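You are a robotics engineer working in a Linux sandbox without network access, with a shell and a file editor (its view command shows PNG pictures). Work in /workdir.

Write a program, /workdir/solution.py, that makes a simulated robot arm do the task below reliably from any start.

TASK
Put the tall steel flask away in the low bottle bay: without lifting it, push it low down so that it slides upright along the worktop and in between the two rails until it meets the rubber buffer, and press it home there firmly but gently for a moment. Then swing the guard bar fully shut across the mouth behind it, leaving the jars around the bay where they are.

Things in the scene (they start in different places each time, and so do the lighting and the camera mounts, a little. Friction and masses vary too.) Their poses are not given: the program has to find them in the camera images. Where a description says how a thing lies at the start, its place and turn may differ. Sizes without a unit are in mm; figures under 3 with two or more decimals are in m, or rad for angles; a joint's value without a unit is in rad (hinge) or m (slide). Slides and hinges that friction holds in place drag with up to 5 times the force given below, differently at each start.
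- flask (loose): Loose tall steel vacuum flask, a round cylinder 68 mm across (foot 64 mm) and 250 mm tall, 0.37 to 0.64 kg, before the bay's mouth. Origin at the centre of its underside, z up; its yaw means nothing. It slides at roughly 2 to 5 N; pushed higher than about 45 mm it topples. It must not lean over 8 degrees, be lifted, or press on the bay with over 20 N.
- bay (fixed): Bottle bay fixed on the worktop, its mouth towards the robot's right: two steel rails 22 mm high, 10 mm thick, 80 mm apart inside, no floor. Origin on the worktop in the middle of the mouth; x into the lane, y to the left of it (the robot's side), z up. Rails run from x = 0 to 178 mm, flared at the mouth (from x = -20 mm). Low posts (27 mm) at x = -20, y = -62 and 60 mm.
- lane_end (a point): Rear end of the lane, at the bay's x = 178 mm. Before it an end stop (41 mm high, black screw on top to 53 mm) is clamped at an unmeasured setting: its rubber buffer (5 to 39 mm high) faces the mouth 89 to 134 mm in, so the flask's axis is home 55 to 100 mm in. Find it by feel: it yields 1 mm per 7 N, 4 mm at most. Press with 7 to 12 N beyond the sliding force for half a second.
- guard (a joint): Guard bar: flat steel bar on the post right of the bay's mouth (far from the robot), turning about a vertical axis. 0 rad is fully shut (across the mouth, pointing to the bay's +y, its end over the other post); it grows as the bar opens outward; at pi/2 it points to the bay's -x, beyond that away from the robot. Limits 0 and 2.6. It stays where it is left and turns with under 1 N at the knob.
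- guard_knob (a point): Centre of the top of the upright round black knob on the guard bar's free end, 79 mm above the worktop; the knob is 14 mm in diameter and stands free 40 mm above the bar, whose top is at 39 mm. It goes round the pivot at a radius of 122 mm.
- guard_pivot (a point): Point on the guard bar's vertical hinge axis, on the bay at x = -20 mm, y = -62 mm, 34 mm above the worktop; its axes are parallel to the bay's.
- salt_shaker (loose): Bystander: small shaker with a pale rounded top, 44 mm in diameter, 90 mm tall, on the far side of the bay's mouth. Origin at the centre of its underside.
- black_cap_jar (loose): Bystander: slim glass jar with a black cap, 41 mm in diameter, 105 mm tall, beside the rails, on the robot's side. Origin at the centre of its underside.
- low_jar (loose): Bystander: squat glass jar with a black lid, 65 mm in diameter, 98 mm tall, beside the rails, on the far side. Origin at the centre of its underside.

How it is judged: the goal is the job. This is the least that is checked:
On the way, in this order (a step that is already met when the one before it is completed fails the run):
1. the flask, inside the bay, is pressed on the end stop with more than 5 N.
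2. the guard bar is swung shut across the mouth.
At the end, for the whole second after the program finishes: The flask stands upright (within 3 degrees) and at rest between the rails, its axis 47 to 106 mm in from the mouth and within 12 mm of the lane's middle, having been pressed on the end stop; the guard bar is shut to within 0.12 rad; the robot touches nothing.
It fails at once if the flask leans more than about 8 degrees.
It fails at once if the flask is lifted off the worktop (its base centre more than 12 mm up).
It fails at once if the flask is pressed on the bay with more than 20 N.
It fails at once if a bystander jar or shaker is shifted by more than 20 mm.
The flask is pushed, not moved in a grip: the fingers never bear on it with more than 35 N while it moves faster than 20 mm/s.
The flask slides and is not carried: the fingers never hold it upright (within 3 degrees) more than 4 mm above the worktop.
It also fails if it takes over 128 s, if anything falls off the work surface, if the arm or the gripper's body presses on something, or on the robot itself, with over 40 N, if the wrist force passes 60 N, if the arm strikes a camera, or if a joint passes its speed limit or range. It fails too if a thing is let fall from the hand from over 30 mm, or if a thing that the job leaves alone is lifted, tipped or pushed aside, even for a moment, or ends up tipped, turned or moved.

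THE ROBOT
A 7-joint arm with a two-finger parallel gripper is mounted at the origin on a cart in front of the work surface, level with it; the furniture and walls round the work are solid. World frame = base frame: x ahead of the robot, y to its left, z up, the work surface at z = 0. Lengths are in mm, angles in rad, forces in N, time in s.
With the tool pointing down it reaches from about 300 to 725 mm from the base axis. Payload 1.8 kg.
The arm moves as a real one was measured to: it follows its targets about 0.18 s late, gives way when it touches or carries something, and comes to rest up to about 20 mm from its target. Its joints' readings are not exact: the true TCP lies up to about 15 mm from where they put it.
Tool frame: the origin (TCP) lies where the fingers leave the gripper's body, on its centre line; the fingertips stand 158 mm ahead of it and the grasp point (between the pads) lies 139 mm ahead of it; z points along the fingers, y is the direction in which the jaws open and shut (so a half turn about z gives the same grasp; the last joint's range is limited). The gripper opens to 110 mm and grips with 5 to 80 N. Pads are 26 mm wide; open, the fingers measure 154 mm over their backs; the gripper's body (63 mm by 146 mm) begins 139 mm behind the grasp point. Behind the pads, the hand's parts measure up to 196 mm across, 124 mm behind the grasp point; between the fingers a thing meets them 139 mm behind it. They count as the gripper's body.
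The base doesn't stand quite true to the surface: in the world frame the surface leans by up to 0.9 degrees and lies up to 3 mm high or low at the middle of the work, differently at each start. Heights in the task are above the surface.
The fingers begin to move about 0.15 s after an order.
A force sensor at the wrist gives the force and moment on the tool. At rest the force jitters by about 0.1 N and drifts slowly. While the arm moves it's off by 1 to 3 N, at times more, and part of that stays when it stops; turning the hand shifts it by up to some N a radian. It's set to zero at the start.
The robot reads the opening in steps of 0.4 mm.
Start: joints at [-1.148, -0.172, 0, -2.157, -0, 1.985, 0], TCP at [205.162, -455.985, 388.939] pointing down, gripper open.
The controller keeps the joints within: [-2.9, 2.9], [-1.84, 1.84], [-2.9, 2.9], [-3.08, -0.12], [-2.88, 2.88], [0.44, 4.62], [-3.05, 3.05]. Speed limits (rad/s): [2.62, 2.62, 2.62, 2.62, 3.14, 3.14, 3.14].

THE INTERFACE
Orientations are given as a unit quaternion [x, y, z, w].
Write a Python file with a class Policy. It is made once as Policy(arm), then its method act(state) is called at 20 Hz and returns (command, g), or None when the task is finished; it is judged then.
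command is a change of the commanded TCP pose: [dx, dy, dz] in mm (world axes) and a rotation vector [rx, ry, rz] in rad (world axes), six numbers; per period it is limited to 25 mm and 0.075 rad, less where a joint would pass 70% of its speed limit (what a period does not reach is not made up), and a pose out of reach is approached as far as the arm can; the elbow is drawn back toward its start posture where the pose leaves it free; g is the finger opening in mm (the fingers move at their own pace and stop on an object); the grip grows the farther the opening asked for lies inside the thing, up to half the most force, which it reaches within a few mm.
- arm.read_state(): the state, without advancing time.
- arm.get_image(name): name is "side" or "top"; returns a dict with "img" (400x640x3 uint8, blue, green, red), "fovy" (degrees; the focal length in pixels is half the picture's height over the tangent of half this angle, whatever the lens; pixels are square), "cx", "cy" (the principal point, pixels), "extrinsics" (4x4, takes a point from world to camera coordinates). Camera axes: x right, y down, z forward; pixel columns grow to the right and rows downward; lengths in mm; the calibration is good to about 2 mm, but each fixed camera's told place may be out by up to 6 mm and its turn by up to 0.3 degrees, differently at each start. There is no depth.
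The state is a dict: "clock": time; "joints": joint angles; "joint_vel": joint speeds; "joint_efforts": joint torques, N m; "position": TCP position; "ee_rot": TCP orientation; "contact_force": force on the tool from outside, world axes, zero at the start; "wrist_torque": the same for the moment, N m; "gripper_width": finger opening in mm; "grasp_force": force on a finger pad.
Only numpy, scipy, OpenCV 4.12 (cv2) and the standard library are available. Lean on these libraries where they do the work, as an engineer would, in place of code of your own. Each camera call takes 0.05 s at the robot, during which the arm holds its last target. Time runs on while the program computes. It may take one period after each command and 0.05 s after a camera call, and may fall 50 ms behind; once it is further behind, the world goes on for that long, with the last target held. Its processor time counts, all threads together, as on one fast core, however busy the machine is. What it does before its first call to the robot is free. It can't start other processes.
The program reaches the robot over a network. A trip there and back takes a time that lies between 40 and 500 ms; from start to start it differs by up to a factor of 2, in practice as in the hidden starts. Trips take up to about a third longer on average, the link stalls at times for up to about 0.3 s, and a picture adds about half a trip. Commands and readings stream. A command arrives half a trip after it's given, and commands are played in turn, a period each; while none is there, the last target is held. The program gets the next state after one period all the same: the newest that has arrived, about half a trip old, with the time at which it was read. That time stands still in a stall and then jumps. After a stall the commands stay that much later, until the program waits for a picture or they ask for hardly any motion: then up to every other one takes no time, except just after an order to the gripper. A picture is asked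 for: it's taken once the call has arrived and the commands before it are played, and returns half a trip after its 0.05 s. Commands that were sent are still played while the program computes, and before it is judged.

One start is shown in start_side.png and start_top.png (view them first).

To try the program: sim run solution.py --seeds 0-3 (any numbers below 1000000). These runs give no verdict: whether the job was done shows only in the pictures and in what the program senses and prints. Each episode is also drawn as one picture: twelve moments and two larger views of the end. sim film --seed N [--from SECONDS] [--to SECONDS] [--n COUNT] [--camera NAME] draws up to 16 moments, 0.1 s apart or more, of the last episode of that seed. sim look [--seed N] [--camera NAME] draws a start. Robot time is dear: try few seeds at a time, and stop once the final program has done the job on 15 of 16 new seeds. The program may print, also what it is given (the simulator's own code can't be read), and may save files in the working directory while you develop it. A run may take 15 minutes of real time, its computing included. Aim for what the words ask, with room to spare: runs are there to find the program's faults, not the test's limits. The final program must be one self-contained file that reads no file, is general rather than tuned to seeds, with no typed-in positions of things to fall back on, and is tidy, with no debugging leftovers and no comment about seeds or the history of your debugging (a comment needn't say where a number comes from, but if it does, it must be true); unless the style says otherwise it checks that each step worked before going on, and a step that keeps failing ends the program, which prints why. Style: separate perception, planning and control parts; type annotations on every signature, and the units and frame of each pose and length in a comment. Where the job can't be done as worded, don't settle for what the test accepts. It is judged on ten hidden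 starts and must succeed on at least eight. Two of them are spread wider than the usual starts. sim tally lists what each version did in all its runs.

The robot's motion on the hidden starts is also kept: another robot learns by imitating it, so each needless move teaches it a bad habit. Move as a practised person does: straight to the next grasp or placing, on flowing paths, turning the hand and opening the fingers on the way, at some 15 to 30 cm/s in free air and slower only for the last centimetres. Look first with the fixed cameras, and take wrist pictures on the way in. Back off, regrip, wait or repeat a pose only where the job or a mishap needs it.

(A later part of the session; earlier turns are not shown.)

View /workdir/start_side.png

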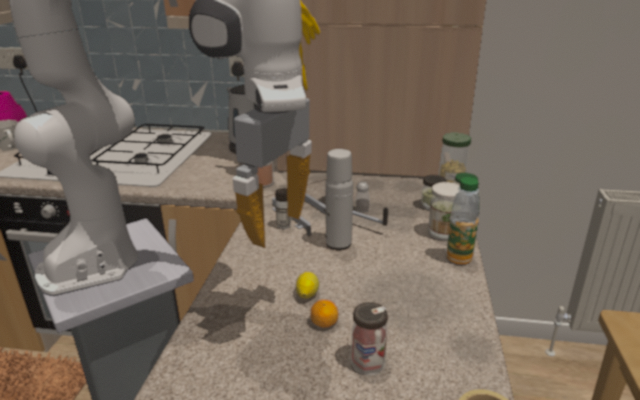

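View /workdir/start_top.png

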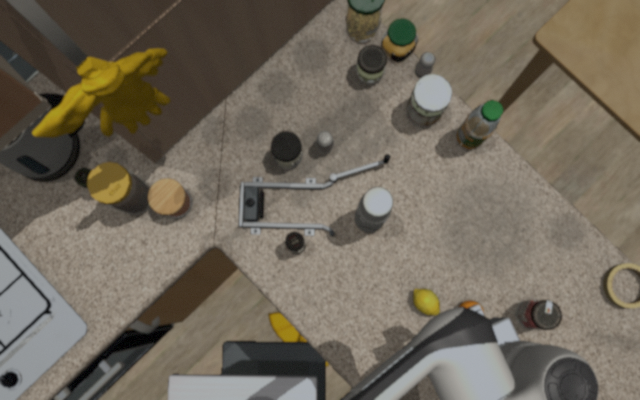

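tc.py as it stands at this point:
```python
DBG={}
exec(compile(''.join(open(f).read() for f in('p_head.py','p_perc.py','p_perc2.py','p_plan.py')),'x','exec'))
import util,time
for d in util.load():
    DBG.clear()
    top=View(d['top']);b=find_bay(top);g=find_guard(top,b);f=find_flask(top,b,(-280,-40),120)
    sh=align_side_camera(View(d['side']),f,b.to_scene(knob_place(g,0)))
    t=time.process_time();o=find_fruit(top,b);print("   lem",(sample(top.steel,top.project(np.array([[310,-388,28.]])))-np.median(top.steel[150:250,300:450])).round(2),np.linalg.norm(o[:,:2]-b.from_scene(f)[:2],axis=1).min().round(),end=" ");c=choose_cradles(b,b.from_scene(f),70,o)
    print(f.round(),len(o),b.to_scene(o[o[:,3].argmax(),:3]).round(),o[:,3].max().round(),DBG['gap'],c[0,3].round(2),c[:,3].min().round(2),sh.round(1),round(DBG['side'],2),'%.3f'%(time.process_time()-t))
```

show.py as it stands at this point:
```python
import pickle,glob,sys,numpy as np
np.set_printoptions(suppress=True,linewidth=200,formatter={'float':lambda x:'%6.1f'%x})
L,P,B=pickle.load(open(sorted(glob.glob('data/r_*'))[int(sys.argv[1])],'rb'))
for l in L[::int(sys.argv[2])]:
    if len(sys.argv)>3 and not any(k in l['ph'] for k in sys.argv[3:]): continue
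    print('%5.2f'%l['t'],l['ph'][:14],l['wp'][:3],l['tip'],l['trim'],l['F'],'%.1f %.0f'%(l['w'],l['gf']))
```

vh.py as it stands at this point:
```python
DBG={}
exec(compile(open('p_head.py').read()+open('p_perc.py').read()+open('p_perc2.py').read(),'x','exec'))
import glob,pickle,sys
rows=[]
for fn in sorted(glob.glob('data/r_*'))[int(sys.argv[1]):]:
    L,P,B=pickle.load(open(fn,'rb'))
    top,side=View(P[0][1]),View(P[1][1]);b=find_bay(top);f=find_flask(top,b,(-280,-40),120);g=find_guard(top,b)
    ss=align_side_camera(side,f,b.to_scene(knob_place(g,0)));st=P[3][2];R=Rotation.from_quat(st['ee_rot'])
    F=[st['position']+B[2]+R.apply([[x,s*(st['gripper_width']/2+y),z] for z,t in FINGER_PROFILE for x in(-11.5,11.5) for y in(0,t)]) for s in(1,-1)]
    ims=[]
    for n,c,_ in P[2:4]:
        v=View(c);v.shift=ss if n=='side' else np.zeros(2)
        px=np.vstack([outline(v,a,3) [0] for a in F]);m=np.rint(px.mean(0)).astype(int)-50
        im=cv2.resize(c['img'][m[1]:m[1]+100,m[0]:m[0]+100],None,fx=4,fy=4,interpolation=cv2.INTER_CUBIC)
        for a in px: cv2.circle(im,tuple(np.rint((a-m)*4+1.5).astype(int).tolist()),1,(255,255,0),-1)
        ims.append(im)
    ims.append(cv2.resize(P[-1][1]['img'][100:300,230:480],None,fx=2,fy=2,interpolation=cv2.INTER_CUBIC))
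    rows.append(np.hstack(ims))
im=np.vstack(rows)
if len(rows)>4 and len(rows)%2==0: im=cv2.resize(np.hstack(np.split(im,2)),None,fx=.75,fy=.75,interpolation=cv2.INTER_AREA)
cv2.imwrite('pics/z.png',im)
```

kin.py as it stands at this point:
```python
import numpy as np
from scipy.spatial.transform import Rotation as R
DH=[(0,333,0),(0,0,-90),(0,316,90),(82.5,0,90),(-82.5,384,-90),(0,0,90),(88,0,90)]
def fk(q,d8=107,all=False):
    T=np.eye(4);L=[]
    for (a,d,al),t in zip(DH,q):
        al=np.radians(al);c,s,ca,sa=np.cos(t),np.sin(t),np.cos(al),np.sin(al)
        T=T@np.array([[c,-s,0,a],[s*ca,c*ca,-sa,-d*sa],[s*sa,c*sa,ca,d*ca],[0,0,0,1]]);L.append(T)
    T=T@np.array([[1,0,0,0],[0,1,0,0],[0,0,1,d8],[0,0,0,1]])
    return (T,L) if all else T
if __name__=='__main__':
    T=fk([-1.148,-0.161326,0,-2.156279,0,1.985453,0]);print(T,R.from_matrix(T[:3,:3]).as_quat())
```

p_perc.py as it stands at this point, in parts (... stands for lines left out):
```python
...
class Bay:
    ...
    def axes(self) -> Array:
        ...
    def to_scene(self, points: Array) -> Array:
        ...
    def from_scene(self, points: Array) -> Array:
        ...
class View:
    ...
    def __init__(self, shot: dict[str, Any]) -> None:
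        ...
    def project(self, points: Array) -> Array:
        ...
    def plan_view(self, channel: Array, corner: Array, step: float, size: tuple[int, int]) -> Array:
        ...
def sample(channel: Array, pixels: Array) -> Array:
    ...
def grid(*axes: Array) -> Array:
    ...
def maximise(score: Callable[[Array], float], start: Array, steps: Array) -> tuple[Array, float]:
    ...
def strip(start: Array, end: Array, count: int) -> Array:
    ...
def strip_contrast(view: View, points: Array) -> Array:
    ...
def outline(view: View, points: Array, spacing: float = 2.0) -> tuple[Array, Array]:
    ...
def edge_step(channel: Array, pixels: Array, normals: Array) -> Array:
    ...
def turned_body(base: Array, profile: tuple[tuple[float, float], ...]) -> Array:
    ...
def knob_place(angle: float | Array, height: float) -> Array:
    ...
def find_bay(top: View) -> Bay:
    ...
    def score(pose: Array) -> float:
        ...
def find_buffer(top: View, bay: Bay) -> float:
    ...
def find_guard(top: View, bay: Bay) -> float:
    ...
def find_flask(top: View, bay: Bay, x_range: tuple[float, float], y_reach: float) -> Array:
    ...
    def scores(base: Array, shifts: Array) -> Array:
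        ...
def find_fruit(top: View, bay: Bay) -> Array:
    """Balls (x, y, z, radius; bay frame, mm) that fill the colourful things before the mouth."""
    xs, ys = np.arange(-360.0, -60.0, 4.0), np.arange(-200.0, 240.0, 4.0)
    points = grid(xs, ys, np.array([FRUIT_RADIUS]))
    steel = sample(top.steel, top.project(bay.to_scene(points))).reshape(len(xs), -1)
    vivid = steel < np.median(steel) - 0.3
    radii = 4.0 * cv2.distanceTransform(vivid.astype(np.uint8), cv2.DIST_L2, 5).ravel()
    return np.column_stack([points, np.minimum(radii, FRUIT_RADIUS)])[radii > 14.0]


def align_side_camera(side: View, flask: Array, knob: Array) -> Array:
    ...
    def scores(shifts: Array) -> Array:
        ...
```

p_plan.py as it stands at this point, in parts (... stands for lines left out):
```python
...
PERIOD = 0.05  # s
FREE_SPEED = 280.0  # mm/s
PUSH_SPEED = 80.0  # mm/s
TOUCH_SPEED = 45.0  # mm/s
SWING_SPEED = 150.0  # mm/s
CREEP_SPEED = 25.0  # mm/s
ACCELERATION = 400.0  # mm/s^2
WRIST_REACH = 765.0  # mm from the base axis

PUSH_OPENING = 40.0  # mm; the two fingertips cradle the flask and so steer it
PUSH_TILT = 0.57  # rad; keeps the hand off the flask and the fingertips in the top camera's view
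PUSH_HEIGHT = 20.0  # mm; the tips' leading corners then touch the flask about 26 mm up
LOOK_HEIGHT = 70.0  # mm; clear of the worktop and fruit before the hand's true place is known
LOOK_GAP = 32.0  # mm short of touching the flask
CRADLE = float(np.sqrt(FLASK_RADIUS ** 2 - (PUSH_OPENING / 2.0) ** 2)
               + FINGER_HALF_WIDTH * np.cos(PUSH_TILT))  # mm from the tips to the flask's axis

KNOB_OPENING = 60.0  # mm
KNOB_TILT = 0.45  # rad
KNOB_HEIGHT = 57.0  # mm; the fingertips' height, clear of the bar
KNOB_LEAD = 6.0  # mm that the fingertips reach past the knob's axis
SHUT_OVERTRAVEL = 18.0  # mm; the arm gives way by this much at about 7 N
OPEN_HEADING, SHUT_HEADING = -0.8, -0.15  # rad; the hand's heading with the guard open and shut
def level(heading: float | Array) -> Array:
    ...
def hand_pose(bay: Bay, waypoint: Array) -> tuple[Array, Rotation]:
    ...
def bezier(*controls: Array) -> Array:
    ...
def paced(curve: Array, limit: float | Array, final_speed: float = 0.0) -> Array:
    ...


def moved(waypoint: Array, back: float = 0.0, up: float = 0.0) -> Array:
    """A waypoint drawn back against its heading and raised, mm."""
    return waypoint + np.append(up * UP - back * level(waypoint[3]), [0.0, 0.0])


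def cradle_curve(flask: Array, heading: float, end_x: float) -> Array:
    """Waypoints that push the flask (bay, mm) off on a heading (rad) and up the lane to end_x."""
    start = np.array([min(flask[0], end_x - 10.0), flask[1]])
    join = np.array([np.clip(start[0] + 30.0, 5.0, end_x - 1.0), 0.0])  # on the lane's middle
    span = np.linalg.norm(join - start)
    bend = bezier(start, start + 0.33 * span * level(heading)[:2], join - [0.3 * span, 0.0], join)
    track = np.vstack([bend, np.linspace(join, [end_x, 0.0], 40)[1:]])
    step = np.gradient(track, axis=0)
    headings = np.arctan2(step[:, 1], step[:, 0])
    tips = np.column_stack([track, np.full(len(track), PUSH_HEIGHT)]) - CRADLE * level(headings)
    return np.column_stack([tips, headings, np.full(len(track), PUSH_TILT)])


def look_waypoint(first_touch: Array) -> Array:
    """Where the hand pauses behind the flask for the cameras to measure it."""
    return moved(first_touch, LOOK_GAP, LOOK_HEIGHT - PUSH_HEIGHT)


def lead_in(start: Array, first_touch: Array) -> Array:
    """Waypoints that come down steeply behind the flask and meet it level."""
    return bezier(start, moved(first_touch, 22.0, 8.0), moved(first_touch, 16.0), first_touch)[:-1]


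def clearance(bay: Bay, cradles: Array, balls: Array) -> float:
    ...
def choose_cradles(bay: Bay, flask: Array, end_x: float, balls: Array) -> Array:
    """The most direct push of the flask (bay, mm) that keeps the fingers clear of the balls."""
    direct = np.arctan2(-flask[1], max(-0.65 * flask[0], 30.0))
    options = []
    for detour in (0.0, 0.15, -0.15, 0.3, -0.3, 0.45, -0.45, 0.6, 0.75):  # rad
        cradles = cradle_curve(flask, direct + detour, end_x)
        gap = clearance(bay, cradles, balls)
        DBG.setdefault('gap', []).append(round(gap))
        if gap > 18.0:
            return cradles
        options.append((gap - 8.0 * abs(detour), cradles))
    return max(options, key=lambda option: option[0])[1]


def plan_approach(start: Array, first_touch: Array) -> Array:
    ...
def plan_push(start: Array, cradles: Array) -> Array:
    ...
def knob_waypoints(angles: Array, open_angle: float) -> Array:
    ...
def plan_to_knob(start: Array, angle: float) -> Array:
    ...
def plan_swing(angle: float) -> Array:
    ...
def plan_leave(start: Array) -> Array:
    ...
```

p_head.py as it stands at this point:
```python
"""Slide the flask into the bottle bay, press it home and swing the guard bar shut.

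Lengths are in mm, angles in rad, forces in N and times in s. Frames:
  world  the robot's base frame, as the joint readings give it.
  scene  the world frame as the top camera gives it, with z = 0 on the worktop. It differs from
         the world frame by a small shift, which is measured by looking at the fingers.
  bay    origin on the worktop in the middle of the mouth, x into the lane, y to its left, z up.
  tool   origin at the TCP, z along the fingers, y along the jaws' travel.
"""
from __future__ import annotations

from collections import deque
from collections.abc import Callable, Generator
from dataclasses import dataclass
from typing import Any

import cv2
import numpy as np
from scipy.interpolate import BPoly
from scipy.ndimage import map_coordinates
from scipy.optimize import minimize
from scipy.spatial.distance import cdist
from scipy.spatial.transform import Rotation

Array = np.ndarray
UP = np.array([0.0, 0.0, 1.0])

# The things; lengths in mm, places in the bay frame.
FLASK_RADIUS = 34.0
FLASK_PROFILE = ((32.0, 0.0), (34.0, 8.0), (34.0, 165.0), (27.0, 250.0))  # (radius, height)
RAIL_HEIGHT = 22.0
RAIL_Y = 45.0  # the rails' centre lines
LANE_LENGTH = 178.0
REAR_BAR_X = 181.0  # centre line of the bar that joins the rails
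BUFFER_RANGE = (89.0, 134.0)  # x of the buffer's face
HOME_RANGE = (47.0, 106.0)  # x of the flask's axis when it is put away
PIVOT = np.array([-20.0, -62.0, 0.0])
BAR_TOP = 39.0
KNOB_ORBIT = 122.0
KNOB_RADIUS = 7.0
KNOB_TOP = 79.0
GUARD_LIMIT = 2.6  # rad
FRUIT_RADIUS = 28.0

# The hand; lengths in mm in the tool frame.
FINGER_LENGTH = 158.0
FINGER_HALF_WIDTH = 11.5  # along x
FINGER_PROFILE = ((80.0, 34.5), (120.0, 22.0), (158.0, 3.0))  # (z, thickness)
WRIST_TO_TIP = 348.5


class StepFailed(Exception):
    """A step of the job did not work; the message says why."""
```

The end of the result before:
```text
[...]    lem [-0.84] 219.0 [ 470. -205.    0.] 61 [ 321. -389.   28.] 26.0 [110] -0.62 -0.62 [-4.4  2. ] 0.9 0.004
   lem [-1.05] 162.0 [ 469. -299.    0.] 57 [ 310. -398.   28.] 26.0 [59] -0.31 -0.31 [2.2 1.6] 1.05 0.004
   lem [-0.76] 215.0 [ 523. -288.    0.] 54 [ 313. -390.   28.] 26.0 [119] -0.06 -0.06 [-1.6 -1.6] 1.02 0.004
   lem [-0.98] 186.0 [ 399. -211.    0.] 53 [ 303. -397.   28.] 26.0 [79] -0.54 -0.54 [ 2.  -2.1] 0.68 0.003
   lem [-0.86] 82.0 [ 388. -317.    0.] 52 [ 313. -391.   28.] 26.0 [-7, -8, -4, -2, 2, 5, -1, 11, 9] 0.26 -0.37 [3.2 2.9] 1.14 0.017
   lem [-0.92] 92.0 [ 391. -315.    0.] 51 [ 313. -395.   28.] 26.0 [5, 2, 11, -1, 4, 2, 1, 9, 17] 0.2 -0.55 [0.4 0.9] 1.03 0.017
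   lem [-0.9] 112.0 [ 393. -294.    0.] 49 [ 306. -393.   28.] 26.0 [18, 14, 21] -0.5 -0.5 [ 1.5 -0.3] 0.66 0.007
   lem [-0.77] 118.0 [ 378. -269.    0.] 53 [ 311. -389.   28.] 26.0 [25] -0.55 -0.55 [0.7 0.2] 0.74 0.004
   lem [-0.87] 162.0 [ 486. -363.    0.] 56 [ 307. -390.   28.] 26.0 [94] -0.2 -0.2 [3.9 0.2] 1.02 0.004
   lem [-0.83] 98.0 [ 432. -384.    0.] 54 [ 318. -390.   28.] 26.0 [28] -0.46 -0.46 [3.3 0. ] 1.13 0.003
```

```bash
cd /workdir; python3 - <<'E'
s=open('p_perc.py').read()
s=s.replace("np.median(steel) - 0.3\n","np.median(steel) - 0.35\n")
open('p_perc.py','w').write(s)
s=open('p_plan.py').read()
s=s.replace('''def cradle_curve(flask: Array, heading: float, end_x: float) -> Array:
    """Waypoints that push the flask (bay, mm) off on a heading (rad) and up the lane to end_x."""''','''def cradle_curve(flask: Array, heading: float, tilt: float, end_x: float) -> Array:
    """Waypoints that push the flask to end_x (bay, mm), setting off at a heading and tilt (rad)."""''')
s=s.replace("np.full(len(track), PUSH_TILT)])","np.interp(np.arange(len(track)), [15, 95], [tilt, PUSH_TILT])])").replace("    return np.column_stack([tips, headings, np.interp(np.arange(len(track)), [15, 95], [tilt, PUSH_TILT])])","    tilts = np.interp(np.arange(len(track)), [15, len(bend)], [tilt, PUSH_TILT])\n    return np.column_stack([tips, headings, tilts])")
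s=s.replace("    return moved(first_touch, LOOK_GAP, LOOK_HEIGHT - PUSH_HEIGHT)","    return np.append(moved(first_touch, LOOK_GAP, LOOK_HEIGHT - PUSH_HEIGHT)[:4], PUSH_TILT)")
s=s.replace("moved(first_touch, 22.0, 8.0), moved(first_touch, 16.0)","moved(first_touch, 18.0, 8.0), moved(first_touch, 14.0)")
s=s.replace('''    for detour in (0.0, 0.15, -0.15, 0.3, -0.3, 0.45, -0.45, 0.6, 0.75):  # rad
        cradles = cradle_curve(flask, direct + detour, end_x)''','''    for detour, tilt in product((0.0, 0.2, -0.2, 0.4, -0.4, 0.6, 0.8), (PUSH_TILT, STEEP_TILT)):
        cradles = cradle_curve(flask, direct + detour, tilt, end_x)''')
s=s.replace("PUSH_HEIGHT = ","STEEP_TILT = 0.33  # rad; for setting off with something close behind the flask\nPUSH_HEIGHT = ",1)
open('p_plan.py','w').write(s)
s=open('p_head.py').read()
s=s.replace("from typing","from itertools import product\nfrom typing")
open('p_head.py','w').write(s)
E
python3 tc.py | tail -6
cat > mk.sh <<'E'
cat p_head.py p_perc.py p_perc2.py p_plan.py p_ctl.py dev_tail.py > dev.py
E
sh mk.sh; sim run dev.py --seeds 131; sim run dev.py --seeds 117;  python3 show.py -2 4; python3 vh.py -2
```

View /workdir/pics/z.png

```text
   lem [-0.86] 82.0 [ 388. -317.    0.] 50 [ 313. -391.   28.] 26.0 [-5, -4, -6, -2, -1, 1, 3, 6, 4, 6, 11, 17, 8, 16] 0.26 -0.37 [3.2 2.9] 1.14 0.029
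   lem [-0.92] 92.0 [ 391. -315.    0.] 49 [ 313. -395.   28.] 26.0 [7, 10, 2, 5, 10, 12, 1, 6, 4, 6, 9, 12, 21] 0.25 -0.56 [0.4 0.9] 1.03 0.023
   lem [-0.9] 112.0 [ 393. -294.    0.] 48 [ 306. -393.   28.] 26.0 [20] -0.35 -0.35 [ 1.5 -0.3] 0.66 0.004
   lem [-0.77] 118.0 [ 378. -269.    0.] 49 [ 311. -389.   28.] 26.0 [27] -0.55 -0.55 [0.7 0.2] 0.74 0.004
   lem [-0.87] 162.0 [ 486. -363.    0.] 53 [ 312. -386.   28.] 25.0 [94] -0.2 -0.2 [3.9 0.2] 1.02 0.004
   lem [-0.83] 101.0 [ 432. -384.    0.] 51 [ 318. -390.   28.] 26.0 [28] -0.46 -0.46 [3.3 0. ] 1.13 0.004
seed 131: ran (22.56 s, 0.1 s of it while the program computed)
  peaks (forces smoothed over 0.04 s; joint_speed as a share of its limit): {'wrist_N': 10.8, 'joint_speed': 0.4}
  printed:
    Done: the flask stands 68 mm in and 2 mm off the middle; the guard is at -0.01 rad.
    /workdir/data/r_1799214133817.pkl [5.88 7.33 4.13]
    {'bay': [0.72], 'flask': [0.84], 'guard': [0.73, 1.11], 'side': [1.03], 'scene': [459.64, -187.65, 1.45, -135.35, 51.86, 1.81, 68.0], 'gap': [7.0, 10.0, 2.0, 5.0, 10.0, 12.0, 1.0, 6.0, 4.0, 6.0, 9.0, 12.0, 21.0], 'hand': [0.54, 0.47], 'press': [73.1, 1.4, 1.0], 'shut': [-18.0, 53.6, 57.3, 6.8, -0.1, 1.1, 40.77]}
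seed 131 drawn, picture: /workdir/pics/film_22_131.png
1 run
seed 117: ran (22.22 s, 0.18 s of it while the program computed)
  peaks (forces smoothed over 0.04 s; joint_speed as a share of its limit): {'wrist_N': 9.82, 'joint_speed': 0.42}
  printed:
    Done: the flask stands 94 mm in and 4 mm off the middle; the guard is at 0.01 rad.
    /workdir/data/r_1799214171277.pkl [ 1.51 11.59  1.05]
    {'bay': [0.59], 'flask': [0.58], 'guard': [0.7, 1.27], 'side': [1.02], 'scene': [509.07, -246.9, 1.51, -117.75, 15.49, 1.83, 96.0], 'gap': [57.0], 'hand': [0.56, 0.51], 'press': [99.2, 1.1, 0.7], 'shut': [-16.6, 55.3, 59.4, 7.0, -2.7, 1.6, 40.43]}
seed 117 drawn, picture: /workdir/pics/film_23_117.png
1 run
 0.00 follow [-297.0  218.3  226.0] [-297.3  219.4  226.0] [   0.0    0.0    0.0] [   0.0    0.0    0.0] 110.4 0
 1.50 follow [-293.7  208.0  225.6] [-297.3  219.4  226.0] [   0.0    0.0    0.0] [  -0.1    0.0    0.0] 110.4 0
 1.69 follow [-285.6  182.5  222.3] [-297.3  219.4  226.0] [   0.0    0.0    0.0] [  -0.0    0.0    0.0] 110.4 0
 1.90 follow [-272.8  144.0  210.8] [-297.2  219.2  226.0] [   0.0    0.0    0.0] [   0.1   -0.3    0.0] 87.7 0
 2.09 follow [-256.0   99.0  186.1] [-295.0  214.7  224.9] [   0.0    0.0    0.0] [   0.1   -1.6    0.3] 41.6 0
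 2.25 follow [-237.9   61.4  150.7] [-287.0  202.2  224.0] [   0.0    0.0    0.0] [  -0.7   -1.0   -0.8] 40.1 0
 2.48 follow [-221.1   40.2  113.5] [-269.6  163.0  218.5] [   0.0    0.0    0.0] [  -0.5   -0.1   -1.3] 40.1 0
 2.72 follow [-209.2   34.3   85.9] [-251.0  110.4  193.3] [   0.0    0.0    0.0] [  -0.0   -1.0   -0.3] 40.1 0
 2.88 follow [-203.2   34.4   72.0] [-238.7   76.2  160.4] [   0.0    0.0    0.0] [   1.4   -0.6    0.3] 40.1 0
 3.08 hold [-202.3   34.6   70.0] [-225.2   49.2  114.0] [   0.0    0.0    0.0] [  -0.0    0.2    1.2] 40.1 0
 3.30 hold [-202.3   34.6   70.0] [-210.0   43.1   80.2] [   0.0    0.0    0.0] [   0.4    0.1    2.4] 40.1 0
 4.83 push_home [-196.2   36.3   70.3] [-197.0   36.1   74.7] [   2.7   -6.4   -0.6] [   0.6   -0.6    1.2] 40.1 0
 5.03 push_home [-193.4   37.0   55.3] [-197.0   36.1   74.7] [   2.7   -6.4   -0.6] [   0.7   -0.6    1.1] 40.1 0
 5.22 push_home [-189.7   37.9   39.9] [-197.0   36.1   74.7] [   2.7   -6.4   -0.6] [   0.6   -0.6    1.0] 40.1 0
 5.47 push_home [-183.6   39.4   25.4] [-197.2   35.6   71.8] [   2.7   -6.3   -0.5] [   0.9   -0.3    0.5] 40.1 0
 5.58 push_home [-174.7   41.7   20.2] [-196.4   35.5   66.4] [   2.8   -6.2   -0.5] [   0.5   -1.0    1.1] 40.1 0
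 5.80 push_home [-167.5   46.5   20.0] [-192.6   36.2   48.1] [   2.9   -6.1   -0.5] [   1.2   -0.6    1.3] 40.1 0
 6.05 push_home [-157.6   54.9   20.0] [-185.9   37.3   27.6] [   3.0   -5.9   -0.4] [   0.7    0.2    2.0] 40.1 0
 6.23 push_home [-143.0   60.8   20.0] [-178.2   38.2   17.8] [   3.1   -5.6   -0.2] [  -0.1   -0.5    1.3] 40.1 0
 6.45 push_home [-127.2   61.4   20.0] [-171.4   35.1   11.0] [   3.0   -4.7    0.9] [   0.9   -0.4    1.0] 40.1 1
 6.66 push_home [-111.8   57.8   20.0] [-168.5   35.1   10.8] [   2.6   -3.7    2.2] [   2.8   -0.2    1.1] 40.1 1
 6.86 push_home [ -97.3   51.3   20.0] [-158.4   43.4   11.1] [   1.9   -2.8    3.4] [   1.9   -2.1    2.9] 40.1 1
 7.07 push_home [ -83.7   43.1   20.0] [-137.5   51.4   12.1] [   1.4   -1.5    4.6] [   0.3   -2.6    2.2] 40.1 0
 7.26 push_home [ -70.9   33.8   20.0] [-119.1   54.2   14.3] [   1.6   -0.5    5.5] [   1.2   -3.4    0.8] 40.1 1
 7.38 push_home [ -58.6   23.7   20.0] [-109.9   53.1   15.5] [   1.7    0.1    6.3] [   1.0   -2.6    1.7] 40.1 1
 7.66 push_home [ -46.8   13.1   20.0] [ -89.3   45.8   17.6] [   1.9    0.3    6.7] [   1.2   -3.1    2.5] 40.1 1
 7.78 push_home [ -35.1    2.4   20.0] [ -82.1   42.6   18.4] [   1.8    0.3    6.9] [   1.1   -3.2    1.8] 40.1 1
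 8.07 push_home [ -20.0    0.0   20.0] [ -62.6   31.1   20.4] [   1.6    0.0    7.0] [   2.1   -2.3    2.2] 40.1 1
 8.26 push_home [  -4.1    0.0   20.0] [ -52.5   22.2   24.6] [   1.4   -0.2    6.6] [   2.7   -2.2    2.5] 40.1 1
 8.47 push_home [  11.8    0.0   20.0] [ -42.3    8.9   29.4] [   1.3   -0.4    5.5] [   3.9    0.8    3.1] 40.1 1
 8.65 push_home [  26.1    0.0   20.0] [ -27.7   -2.0   27.2] [   1.3   -0.3    4.3] [   2.5    0.1   -0.7] 40.1 1
 8.85 push_home [  31.6    0.0   20.0] [ -14.2   -5.0   24.1] [   1.3   -0.2    4.1] [   2.1   -0.9    0.4] 40.1 1
 9.03 push_home [  36.6    0.0   20.0] [  -4.3   -5.1   23.0] [   1.3   -0.2    4.1] [   2.7   -1.3   -0.4] 40.1 1
 9.25 push_home [  41.6    0.0   20.0] [  14.5   -3.1   21.4] [   1.3   -0.2    4.1] [   1.6   -1.2   -0.0] 40.1 1
 9.46 push_home [  45.4    0.0   20.0] [  25.9   -1.9   20.9] [   1.3   -0.2    4.1] [   1.2   -0.5    0.3] 40.1 1
 9.67 push_home [  46.5    0.0   20.0] [  30.2   -1.3   21.0] [   1.3   -0.2    4.1] [   2.2   -0.7    0.5] 40.1 1
 9.82 push_home [  49.7    0.0   20.0] [  33.5   -1.2   20.9] [   1.3   -0.2    4.1] [   3.4   -1.2   -0.3] 40.1 2
10.02 push_home [  51.8    0.0   20.0] [  33.9   -1.4   21.1] [   1.3   -0.2    4.1] [   4.2   -1.1    0.1] 40.1 2
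10.28 push_home [  54.8    0.0   20.0] [  34.1   -1.5   21.2] [   1.3   -0.2    4.1] [   5.1   -0.9   -0.0] 40.1 2
10.44 push_home [  55.9    0.0   20.0] [  34.5   -1.7   21.2] [   1.3   -0.2    4.1] [   6.0   -1.2   -0.6] 40.1 3
10.65 push_home [  57.3    0.0   20.0] [  34.7   -1.7   21.3] [   1.3   -0.2    4.1] [   6.6   -1.4   -0.4] 40.1 3
10.83 push_home [  58.3    0.0   20.0] [  35.0   -1.9   21.3] [   1.3   -0.2    4.1] [   7.3   -1.5   -0.7] 40.1 3
11.06 push_home [  59.7    0.0   20.0] [  35.1   -1.9   21.4] [   1.3   -0.2    4.1] [   8.0   -1.5   -0.8] 40.1 4
11.25 push_home [  61.2    0.0   20.0] [  35.2   -1.9   21.4] [   1.3   -0.2    4.1] [   8.4   -1.7   -0.9] 40.1 4
11.41 push_home [  61.8    0.0   20.0] [  35.3   -2.0   21.5] [   1.3   -0.2    4.1] [   8.5   -1.6   -0.9] 40.1 4
11.63 push_home [  62.5    0.0   20.0] [  35.5   -2.0   21.5] [   1.3   -0.2    4.1] [   9.0   -1.9   -1.1] 40.1 4
11.86 push_home [  62.9    0.0   20.0] [  35.6   -2.1   21.5] [   1.3   -0.2    4.1] [   9.4   -2.1   -1.2] 40.1 4
12.02 push_home [  64.1    0.0   20.0] [  35.7   -2.1   21.6] [   1.3   -0.2    4.1] [   9.5   -2.2   -1.4] 40.1 4
12.25 push_home [  64.8    0.0   20.0] [  35.8   -2.1   21.6] [   1.3   -0.2    4.1] [   9.7   -1.9   -1.4] 40.1 5
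12.40 push_home [  65.4    0.0   20.0] [  35.8   -2.1   21.6] [   1.3   -0.2    4.1] [   9.7   -2.0   -1.3] 40.1 5
12.66 push_home [  65.2    0.0   20.0] [  35.9   -2.1   21.6] [   1.3   -0.2    4.1] [  10.3   -1.9   -1.8] 40.1 5
12.82 swing_guard [  64.0   -0.0   20.0] [  35.9   -2.1   21.6] [   0.0    0.0    4.1] [  10.5   -2.0   -1.6] 40.1 5
13.03 swing_guard [  53.3   -0.0   21.3] [  36.0   -2.1   21.6] [   0.0    0.0    4.1] [  11.0   -2.2   -1.6] 40.1 5
13.26 swing_guard [  28.5   -0.5   31.6] [  36.0   -2.1   21.6] [   0.0    0.0    4.1] [  10.8   -2.2   -1.5] 40.1 5
13.47 swing_guard [  -7.0   -3.7   54.6] [  35.7   -2.1   21.6] [   0.0    0.0    4.1] [   9.2   -2.1   -1.6] 40.1 4
13.68 swing_guard [ -54.8  -12.3   78.5] [  34.5   -2.0   21.5] [   0.0    0.0    4.1] [   5.2   -1.5   -1.3] 40.1 3
13.87 swing_guard [-106.1  -27.4   90.3] [  30.6    0.1   22.8] [   0.0    0.0    4.1] [  -0.8   -0.9    1.7] 40.1 0
14.05 swing_guard [-145.7  -50.2   85.9] [  11.7   -1.5   33.6] [   0.0    0.0    4.1] [  -0.4   -0.0    2.4] 40.1 0
14.26 swing_guard [-150.4  -75.0   70.5] [ -37.8   -9.0   58.4] [   0.0    0.0    4.1] [   0.6   -1.6    1.3] 46.9 0
14.47 swing_guard [-141.6  -87.6   61.9] [ -92.5  -16.9   84.2] [   0.0    0.0    4.1] [   0.7   -1.6   -0.9] 59.7 0
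14.62 swing_guard [-135.0  -94.5   57.4] [-126.8  -28.2   91.4] [   0.0    0.0    4.1] [   1.4   -2.6    0.7] 60.1 0
14.87 swing_guard/wa [-134.3  -95.2   57.0] [-151.3  -52.1   83.8] [   0.0    0.0    4.1] [  -0.2   -2.3   -0.5] 60.1 0
15.06 swing_guard/wa [-134.3  -95.2   57.0] [-141.5  -70.0   68.3] [   0.0    0.0    4.1] [  -1.0   -3.4    1.9] 60.1 0
15.25 swing_guard/wa [-134.3  -95.2   57.0] [-131.8  -80.7   59.3] [   0.0    0.0    4.1] [   0.0   -2.1    0.8] 60.1 0
15.44 swing_guard/wa [-134.3  -95.2   57.0] [-129.7  -83.9   57.8] [   0.0    0.0    4.1] [  -0.2   -2.9    1.1] 60.1 0
15.65 swing_guard/fo [-134.6  -94.1   57.0] [-140.2  -88.9   58.8] [   0.0    0.0    4.1] [   3.8   -0.2    3.0] 13.6 2
15.87 swing_guard/fo [-136.5  -83.3   57.0] [-141.0  -89.6   58.6] [   0.0    0.0    4.1] [   2.0   -3.3    0.2] 10.2 40
16.06 swing_guard/fo [-137.1  -57.2   57.0] [-141.0  -89.6   58.6] [   0.0    0.0    4.1] [   2.0   -3.3    1.5] 10.2 40
16.26 swing_guard/fo [-131.3  -28.3   57.0] [-141.0  -89.6   58.6] [   0.0    0.0    4.1] [   1.7   -3.2    1.6] 10.2 40
16.41 swing_guard/fo [-119.0   -1.5   57.0] [-141.1  -89.5   58.6] [   0.0    0.0    4.1] [   0.4   -1.9    1.9] 10.2 40
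16.59 swing_guard/fo [-100.9   21.7   57.0] [-141.7  -86.2   58.3] [   0.0    0.0    4.1] [  -0.9    1.2    0.4] 10.2 40
16.77 swing_guard/fo [ -77.9   40.1   57.0] [-143.5  -72.1   58.0] [   0.0    0.0    4.1] [  -0.6    3.1    0.2] 10.2 40
17.03 swing_guard/fo [ -51.3   52.7   57.0] [-142.0  -39.3   57.7] [   0.0    0.0    4.1] [   3.1    2.2   -0.5] 10.2 40
17.27 swing_guard/fo [ -28.4   58.0   57.0] [-132.7   -9.3   57.7] [   0.0    0.0    4.1] [   6.4    0.4    1.2] 9.8 41
17.46 swing_guard/fo [ -17.9   59.0   57.0] [-116.5   13.4   57.7] [   0.0    0.0    4.1] [   6.7   -2.6   -0.8] 10.2 40
17.66 swing_guard/fo [  -9.0   59.0   57.0] [ -91.9   33.4   57.6] [   0.0    0.0    4.1] [   5.9   -3.7   -1.3] 10.2 40
17.88 swing_guard/fo [  -0.2   58.3   57.0] [ -60.7   47.6   57.4] [   0.0    0.0    4.1] [   6.8   -3.6   -1.9] 10.2 40
18.07 swing_guard/wa [   3.9   57.8   57.0] [ -40.6   52.1   57.3] [   0.0    0.0    4.1] [   5.3   -3.1   -0.6] 10.6 40
18.25 swing_guard/wa [   3.9   57.8   57.0] [ -32.3   53.0   57.3] [   0.0    0.0    4.1] [   4.9   -3.6   -1.2] 10.6 40
18.45 swing_guard/wa [   3.9   57.8   57.0] [ -24.6   53.6   57.2] [   0.0    0.0    4.1] [   5.4   -2.6   -0.3] 10.6 40
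18.66 swing_guard/wa [   3.9   57.8   57.0] [ -17.9   53.5   57.4] [   0.0    0.0    4.1] [   8.9   -2.7    2.5] 10.2 41
18.84 swing_guard/fo [ -10.7   55.0   57.2] [ -18.0   53.6   57.3] [   0.0    0.0    4.1] [   7.2   -0.6    1.9] 10.2 41
19.05 swing_guard/fo [ -19.0   53.8   58.9] [ -18.0   53.6   57.3] [   0.0    0.0    4.1] [   7.1   -0.5    1.4] 10.2 41
19.26 swing_guard/fo [ -27.4   55.1   71.4] [ -18.0   53.6   57.3] [   0.0    0.0    4.1] [   6.9   -0.3    1.2] 10.2 41
19.41 swing_guard/fo [ -48.7   58.3   92.4] [ -16.4   54.2   57.1] [   0.0    0.0    4.1] [  -0.1   -0.9    1.4] 28.0 0
19.64 swing_guard/fo [ -81.8   63.3  113.0] [ -17.8   55.2   57.4] [   0.0    0.0    4.1] [   0.1   -1.7    1.0] 34.0 0
19.81 swing_guard/fo [-105.9   66.9  123.3] [ -21.8   55.8   60.6] [   0.0    0.0    4.1] [   0.4   -1.1    1.5] 34.0 0
20.02 swing_guard/fo [-116.1   68.5  127.0] [ -32.2   54.5   73.1] [   0.0    0.0    4.1] [  -0.2   -1.2    1.6] 34.0 0
20.18 swing_guard/ho [-116.9   68.6  127.3] [ -52.2   56.1   91.1] [   0.0    0.0    4.1] [  -0.3   -2.4    1.7] 34.0 0
```

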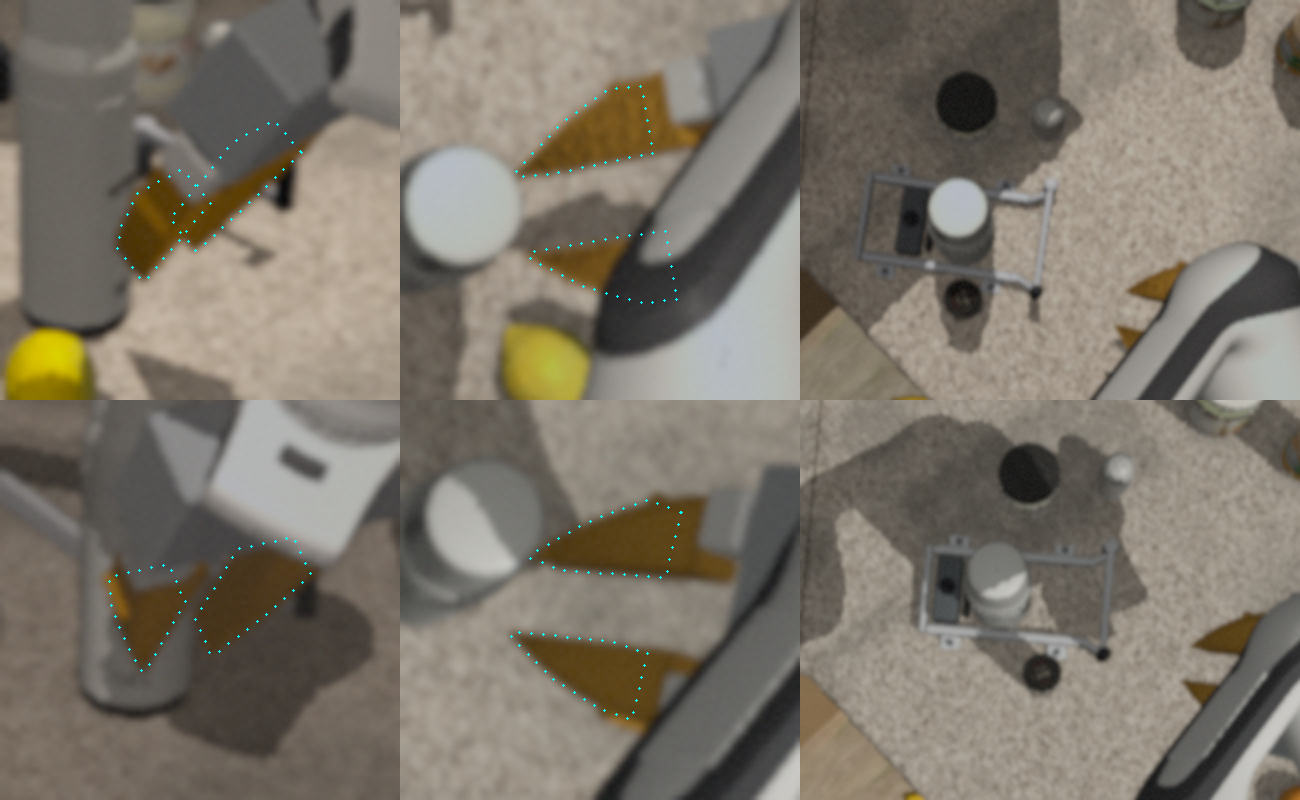

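```bash
cd /workdir; cat > fit.py <<'E'
from kin import *
import pickle,glob
np.set_printoptions(suppress=True,linewidth=200,precision=2)
UP=np.array([0,0,1.])
def jac(q,d):
    T,L=fk(q,d,True);return np.array([np.r_[np.cross(l[:3,2],T[:3,3]-l[:3,3])/1000,l[:3,2]] for l in L]).T
runs=[]
for f in sorted(glob.glob('data/e1_*')):
    L,P=pickle.load(open(f,'rb'));runs.append([(s,p,q,True) for s,p,q in L])
for f in sorted(glob.glob('data/r_*')):
    L,P,B=pickle.load(open(f,'rb'));runs.append([(l['st'],l['cp'],l['cq'],l['st']['grasp_force']<1.5 and l['w']>30) for l in L])
rows=[]
for ri,L in enumerate(runs):
    Rc=R.from_quat([l[2] for l in L]);C=np.array([l[1] for l in L])+Rc.apply([0,0,158]);s=np.zeros(7);qp=L[0][0]['joints']
    for i,(st,p,q,ok) in enumerate(L):
        s=np.clip(s+(st['joints']-qp)/.002,-1,1);qp=st['joints']
        if i<24 or not ok: continue
        r=R.from_quat(st['ee_rot']);t=st['position']+r.apply([0,0,158])
        k=i-15;v=(C[k+1]-C[k-1])*10;w=(Rc[k+1]*Rc[k-1].inv()).as_rotvec()*10
        if np.linalg.norm(v)>130 or np.linalg.norm(C[i-10]-C[i-22])>80: continue
        e=np.r_[C[k]-t,(Rc[k]*r.inv()).as_rotvec()*200];tw=np.r_[v,w*200]
        Pj=np.eye(6)-np.outer(tw,tw)/(tw@tw+25)
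        rows.append((ri,st['joints'],s.copy(),e,Pj,jac(st['joints'],348.5)*np.r_[1000,1000,1000,200,200,200][:,None],jac(st['joints'],107),st['joint_vel']))
for name,Kx in(('joint',0),('400',400),('750',750),('1500',1500)):
  for vel in (0,1):
    A=[];Y=[]
    for ri,q,s,e,Pj,J,Jf,qd in rows:
        K=np.diag([40,30,50,25,35,25,10.])+(Jf.T@np.diag([Kx]*3+[15]*3)@Jf if Kx else 0);M=J@np.linalg.inv(K)
        A.append(Pj@np.hstack([M*s,M]+([M*qd] if vel else [])));Y.append(Pj@e)
    A=np.array(A);Y=np.array(Y);a=A.reshape(-1,A.shape[2]);x=np.linalg.solve(a.T@a+50*np.eye(a.shape[1]),a.T@Y.ravel());res=Y-A@x
    print(name,vel,x,'\n  raw',Y.std(0),'res',res.std(0),[res[[r[0]==k for r in rows],2].std().round(1).item() for k in range(len(runs))])
  print('  k tip y',1/(J[:3]@np.linalg.inv(K)@J[:3].T/1000)[1,1])
E
python3 fit.py
cat > touch_tail.py <<'E'
def push_home(hand,path):
    z0=hand.push[2]
    start=moved(hand.waypoint,15)
    yield from hand.follow(paced(np.linspace(hand.waypoint,np.r_[start[:2],20,start[3:]],30),80.))
    for i in range(90):
        if i%4==0: print(hand.tip,hand.push[2].round(1))
        if hand.push[2]<z0-4: break
        yield hand.step(moved(hand.waypoint,0,-.45))
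    raise StepFailed('touch test')
E
cat p_head.py p_perc.py p_perc2.py p_plan.py p_ctl.py touch_tail.py dev_tail.py | sed 's#data/r_#data/x_#' > touch.py; sim run touch.py --seeds 5-6
```

```text
joint 0 [ 0.01  0.05 -0.07  0.11  0.26  0.2   0.1   0.11 -0.19 -0.34 -0.03  0.48 -0.18 -0.05] 
  raw [3.76 2.73 2.29 1.8  1.35 3.41] res [3.04 2.38 2.35 1.75 1.17 1.76] [2.3, 2.7, 1.1, 2.7, 1.5]
joint 1 [ 0.04  0.01 -0.05  0.07  0.28  0.24  0.1   0.05 -0.19 -0.23 -0.05  0.44 -0.17 -0.04 -1.71  1.25 -0.99  0.64 -1.27 -0.17 -0.1 ] 
  raw [3.76 2.73 2.29 1.8  1.35 3.41] res [2.61 2.07 2.25 1.58 1.15 1.62] [2.2, 2.6, 1.2, 2.4, 1.7]
  k tip y 0.047362406993239875
400 0 [ 0.14  0.69 -0.03  0.77  0.45  0.48  0.31 -0.21 -0.79 -0.89  0.48  0.76 -0.24 -0.01] 
  raw [3.76 2.73 2.29 1.8  1.35 3.41] res [2.48 2.   2.18 1.13 1.12 1.71] [2.2, 2.8, 1.2, 2.3, 1.1]
400 1 [ 0.11  0.57 -0.    0.61  0.48  0.56  0.3  -0.22 -0.78 -0.8   0.43  0.74 -0.25 -0.   -0.26  3.   -0.2   1.89 -0.71 -0.82  0.43] 
  raw [3.76 2.73 2.29 1.8  1.35 3.41] res [2.05 1.63 1.93 1.09 1.09 1.58] [2.0, 2.7, 1.1, 1.5, 1.0]
  k tip y 0.29483355301849773
750 0 [-0.01  1.    0.01  1.22  0.49  0.46  0.29 -0.29 -1.27 -1.05  0.88  0.75 -0.21 -0.01] 
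  raw [3.76 2.73 2.29 1.8  1.35 3.41] res [2.52 2.04 2.12 1.09 1.07 1.68] [2.1, 2.7, 1.1, 2.4, 1.1]
750 1 [-0.08  0.91 -0.01  1.02  0.51  0.58  0.28 -0.3  -1.26 -0.97  0.82  0.73 -0.23  0.   -0.18  2.67 -0.21  1.79 -0.9  -1.56  0.25] 
  raw [3.76 2.73 2.29 1.8  1.35 3.41] res [2.1  1.74 1.92 1.06 1.06 1.56] [2.0, 2.6, 1.1, 1.6, 1.0]
  k tip y 0.4098915594155296
1500 0 [-0.3   1.76 -0.12  1.36  0.47  0.33  0.28 -0.61 -2.18 -1.26  1.47  0.7  -0.07  0.  ] 
  raw [3.76 2.73 2.29 1.8  1.35 3.41] res [2.72 2.41 2.07 1.42 1.17 1.7 ] [2.1, 2.6, 1.0, 2.5, 1.2]
1500 1 [-0.39  1.67 -0.21  1.32  0.5   0.5   0.28 -0.66 -2.17 -1.22  1.45  0.68 -0.11  0.01  0.04  1.81 -0.24  0.69 -1.38 -2.39 -0.13] 
  raw [3.76 2.73 2.29 1.8  1.35 3.41] res [2.29 2.19 1.93 1.4  1.15 1.6 ] [2.0, 2.6, 1.0, 1.7, 1.1]
  k tip y 0.5737576418884955
seed 5: ran (11.8 s, 0.1 s of it while the program computed)
  peaks (forces smoothed over 0.04 s; joint_speed as a share of its limit): {'wrist_N': 7.28, 'joint_speed': 0.29}
  printed:
    [-198.31   38.88   68.99] -1.0
    [-200.76   38.78   54.89] -0.5
    [-203.01   40.55   38.55] 0.3
    [-204.67   42.63   25.03] -0.7
    [-205.     43.64   20.25] 0.2
    [-205.07   42.87   20.06] -0.4
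    [-205.07   42.48   19.89] -0.6
    [-205.04   42.07   17.89] -0.4
    [-204.91   41.88   16.32] -0.3
    [-204.79   41.63   14.77] -0.2
    [-204.68   41.29   12.75] -0.7
    [-204.59   41.06   10.92] -0.5
    [-204.55   40.97    8.93] -0.6
    [-204.55   40.99    7.29] -0.6
    [-204.5    40.97    5.57] -1.0
    [-204.5    40.95    5.15] -1.8
    [-204.45   40.92    4.84] -2.5
    [-204.45   40.92    4.57] -3.4
    [-204.43   40.93    4.32] -4.3
    [-204.42   40.92    4.17] -5.0
    Stopped: touch test.
    /workdir/data/x_1799214237789.pkl [3.33 9.81 2.9 ]
    {'bay': [0.7], 'flask': [0.94], 'guard': [0.87, 1.19], 'side': [1.29], 'scene': [516.79, -157.15, 1.49, -138.56, 20.72, 1.85, 82.0], 'gap': [68.0], 'hand': [0.46, 0.57]}
seed 6: ran (9.63 s, 0.09 s of it while the program computed)
  peaks (forces smoothed over 0.04 s; joint_speed as a share of its limit): {'wrist_N': 5.87, 'joint_speed': 0.33}
  printed:
    [-147.83   68.02   56.93] -1.4
    [-150.11   70.47   40.08] -1.8
    [-152.75   74.38   24.7 ] -1.1
    [-153.5    76.27   18.94] -0.8
    [-153.89   76.15   18.73] -1.3
    [-154.18   75.98   18.41] -1.4
    [-154.09   75.66   16.52] -1.0
    [-153.99   75.59   14.63] -1.4
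    [-153.97   75.52   12.6 ] -1.4
    [-153.91   75.41   11.11] -2.0
    [-153.94   75.36   10.78] -2.9
    [-153.9    75.32   10.38] -3.7
    [-153.91   75.31   10.14] -4.5
    Stopped: touch test.
    /workdir/data/x_1799214236325.pkl [5.4  7.12 2.42]
    {'bay': [0.6], 'flask': [0.84], 'guard': [0.69, 0.84], 'side': [1.31], 'scene': [547.7, -167.3, 1.52, -91.28, 32.78, 1.82, 84.0], 'gap': [84.0], 'hand': [0.49, 0.69]}
seed 5 drawn, picture: /workdir/pics/film_25_5.png
seed 6 drawn, picture: /workdir/pics/film_25_6.png
2 run
```

```bash
cd /workdir; sim film --seed 131 --from 6.4 --to 9.4 --n 16 --camera side; python3 show.py -1 4 push_home
```

```text
picture: /workdir/pics/part_0_131.png
 4.68 push_home [-173.4   32.8   61.2] [-173.8   34.3   69.0] [  -0.1   -5.9    2.1] [   0.9   -2.4    2.1] 40.1 0
 4.90 push_home [-172.0   29.9   45.6] [-173.8   34.3   69.0] [  -0.1   -5.9    2.1] [   0.9   -2.5    2.1] 40.1 0
 5.06 push_home [-168.9   26.9   30.3] [-173.9   34.1   68.9] [  -0.1   -5.9    2.1] [   0.8   -2.8    2.2] 40.1 0
 5.28 push_home [-160.5   24.2   20.9] [-174.1   31.5   64.0] [  -0.1   -5.7    2.1] [   0.6   -2.3    2.4] 40.1 0
 5.49 push_home [-151.8   22.3   20.0] [-172.5   29.0   51.3] [  -0.1   -5.5    2.0] [   0.6   -2.7    1.8] 40.1 0
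 5.69 push_home [-141.6   20.0   20.0] [-169.8   25.6   36.2] [  -0.1   -5.2    2.0] [   1.6   -2.1    1.8] 40.1 0
 5.87 push_home [-126.1   16.6   20.0] [-164.1   22.7   24.2] [  -0.2   -4.8    1.8] [   1.2   -2.6    2.5] 40.1 0
 6.05 push_home [-110.5   13.3   20.0] [-156.8   19.2   18.4] [  -0.1   -4.3    2.0] [   1.1   -3.0    1.8] 40.1 0
 6.29 push_home [ -94.8   10.2   20.0] [-149.7   15.9   16.6] [   0.1   -3.6    2.4] [   2.5   -3.5    1.2] 40.1 1
 6.49 push_home [ -79.2    7.3   20.0] [-137.2   12.1   16.8] [   0.3   -2.8    2.8] [   3.0   -3.6    2.6] 40.1 1
 6.68 push_home [ -63.5    4.6   20.0] [-121.5    7.4   17.0] [   0.5   -1.7    3.2] [   2.4   -2.7    1.6] 40.1 1
 6.88 push_home [ -47.7    2.2   20.0] [-104.9    4.2   17.2] [   0.7   -0.6    3.6] [   1.8   -2.2    1.6] 40.1 1
 7.03 push_home [ -32.0    0.0   20.0] [ -92.9    2.6   17.4] [   0.9    0.4    4.0] [   1.7   -2.5    2.1] 40.1 1
 7.28 push_home [ -16.0    0.0   20.0] [ -72.7    0.0   17.9] [   1.1    1.3    4.3] [   1.5   -2.2    2.6] 40.1 1
 7.49 push_home [  -0.1    0.0   20.0] [ -53.6   -2.6   18.7] [   1.2    2.1    4.5] [   1.9   -2.2    2.4] 40.1 1
 7.68 push_home [  15.8    0.0   20.0] [ -37.3   -4.5   19.2] [   1.3    2.8    4.7] [   0.6   -1.3    3.5] 40.1 1
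 7.90 push_home [  31.8    0.0   20.0] [ -21.7   -5.1   18.8] [   1.3    3.5    4.8] [   1.5   -1.2    1.9] 40.1 1
 8.05 push_home [  47.7    0.0   20.0] [ -12.2   -3.2   19.0] [   1.3    4.1    5.0] [   2.3   -1.1    1.7] 40.1 1
 8.29 push_home [  57.1    0.0   20.0] [   6.2   -0.8   19.2] [   1.3    4.3    5.0] [   2.4   -1.5    1.5] 40.1 1
 8.47 push_home [  62.1    0.0   20.0] [  20.7    0.3   19.4] [   1.3    4.3    5.0] [   2.1   -2.3    1.6] 40.1 1
 8.69 push_home [  67.1    0.0   20.0] [  38.9    1.2   19.5] [   1.3    4.3    5.0] [   1.7   -1.9    0.8] 40.1 1
 8.90 push_home [  72.0    0.0   20.0] [  51.4    2.3   19.8] [   1.3    4.3    5.0] [   1.1   -1.5    2.1] 40.1 1
 9.09 push_home [  73.1    0.0   20.0] [  56.0    2.3   19.9] [   1.3    4.3    5.0] [   2.4   -1.5    1.8] 40.1 1
 9.30 push_home [  75.1    0.0   20.0] [  59.5    2.1   19.7] [   1.3    4.3    5.0] [   3.5   -1.8    1.7] 40.1 2
 9.42 push_home [  77.2    0.0   20.0] [  59.7    2.0   19.9] [   1.3    4.3    5.0] [   4.1   -1.7    2.0] 40.1 2
 9.69 push_home [  80.5    0.0   20.0] [  60.1    2.0   20.0] [   1.3    4.3    5.0] [   5.0   -1.5    2.1] 40.1 2
 9.89 push_home [  83.0    0.0   20.0] [  60.3    2.0   19.9] [   1.3    4.3    5.0] [   5.6   -1.8    1.6] 40.1 2
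10.02 push_home [  83.9    0.0   20.0] [  60.4    1.9   20.0] [   1.3    4.3    5.0] [   6.0   -2.0    1.7] 40.1 3
10.28 push_home [  83.9    0.0   20.0] [  61.0    1.7   20.0] [   1.3    4.3    5.0] [   7.4   -2.0    1.2] 40.1 3
10.42 push_home [  85.0    0.0   20.0] [  61.1    1.6   20.1] [   1.3    4.3    5.0] [   8.0   -2.1    1.4] 40.1 3
10.62 push_home [  87.4    0.0   20.0] [  61.2    1.6   20.1] [   1.3    4.3    5.0] [   8.2   -2.2    1.5] 40.1 3
10.89 push_home [  88.9    0.0   20.0] [  61.2    1.6   20.1] [   1.3    4.3    5.0] [   8.1   -2.0    1.4] 40.1 4
11.09 push_home [  89.4    0.0   20.0] [  61.4    1.6   20.1] [   1.3    4.3    5.0] [   8.6   -2.2    1.2] 40.1 4
11.27 push_home [  88.7    0.0   20.0] [  61.6    1.5   20.2] [   1.3    4.3    5.0] [   9.3   -2.2    1.2] 40.1 4
11.49 push_home [  89.3    0.0   20.0] [  61.7    1.5   20.2] [   1.3    4.3    5.0] [   9.8   -2.1    1.3] 40.1 4
11.69 push_home [  90.8    0.0   20.0] [  61.7    1.5   20.3] [   1.3    4.3    5.0] [   9.8   -2.0    1.1] 40.1 4
11.90 push_home [  92.3    0.0   20.0] [  61.7    1.4   20.2] [   1.3    4.3    5.0] [   9.5   -2.1    0.7] 40.1 4
12.08 push_home [  92.1    0.0   20.0] [  61.8    1.5   20.3] [   1.3    4.3    5.0] [   9.9   -2.1    1.0] 40.1 4
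12.30 push_home [  91.3    0.0   20.0] [  61.9    1.4   20.3] [   1.3    4.3    5.0] [  10.6   -2.1    0.6] 40.1 5
```

View /workdir/pics/part_0_131.png

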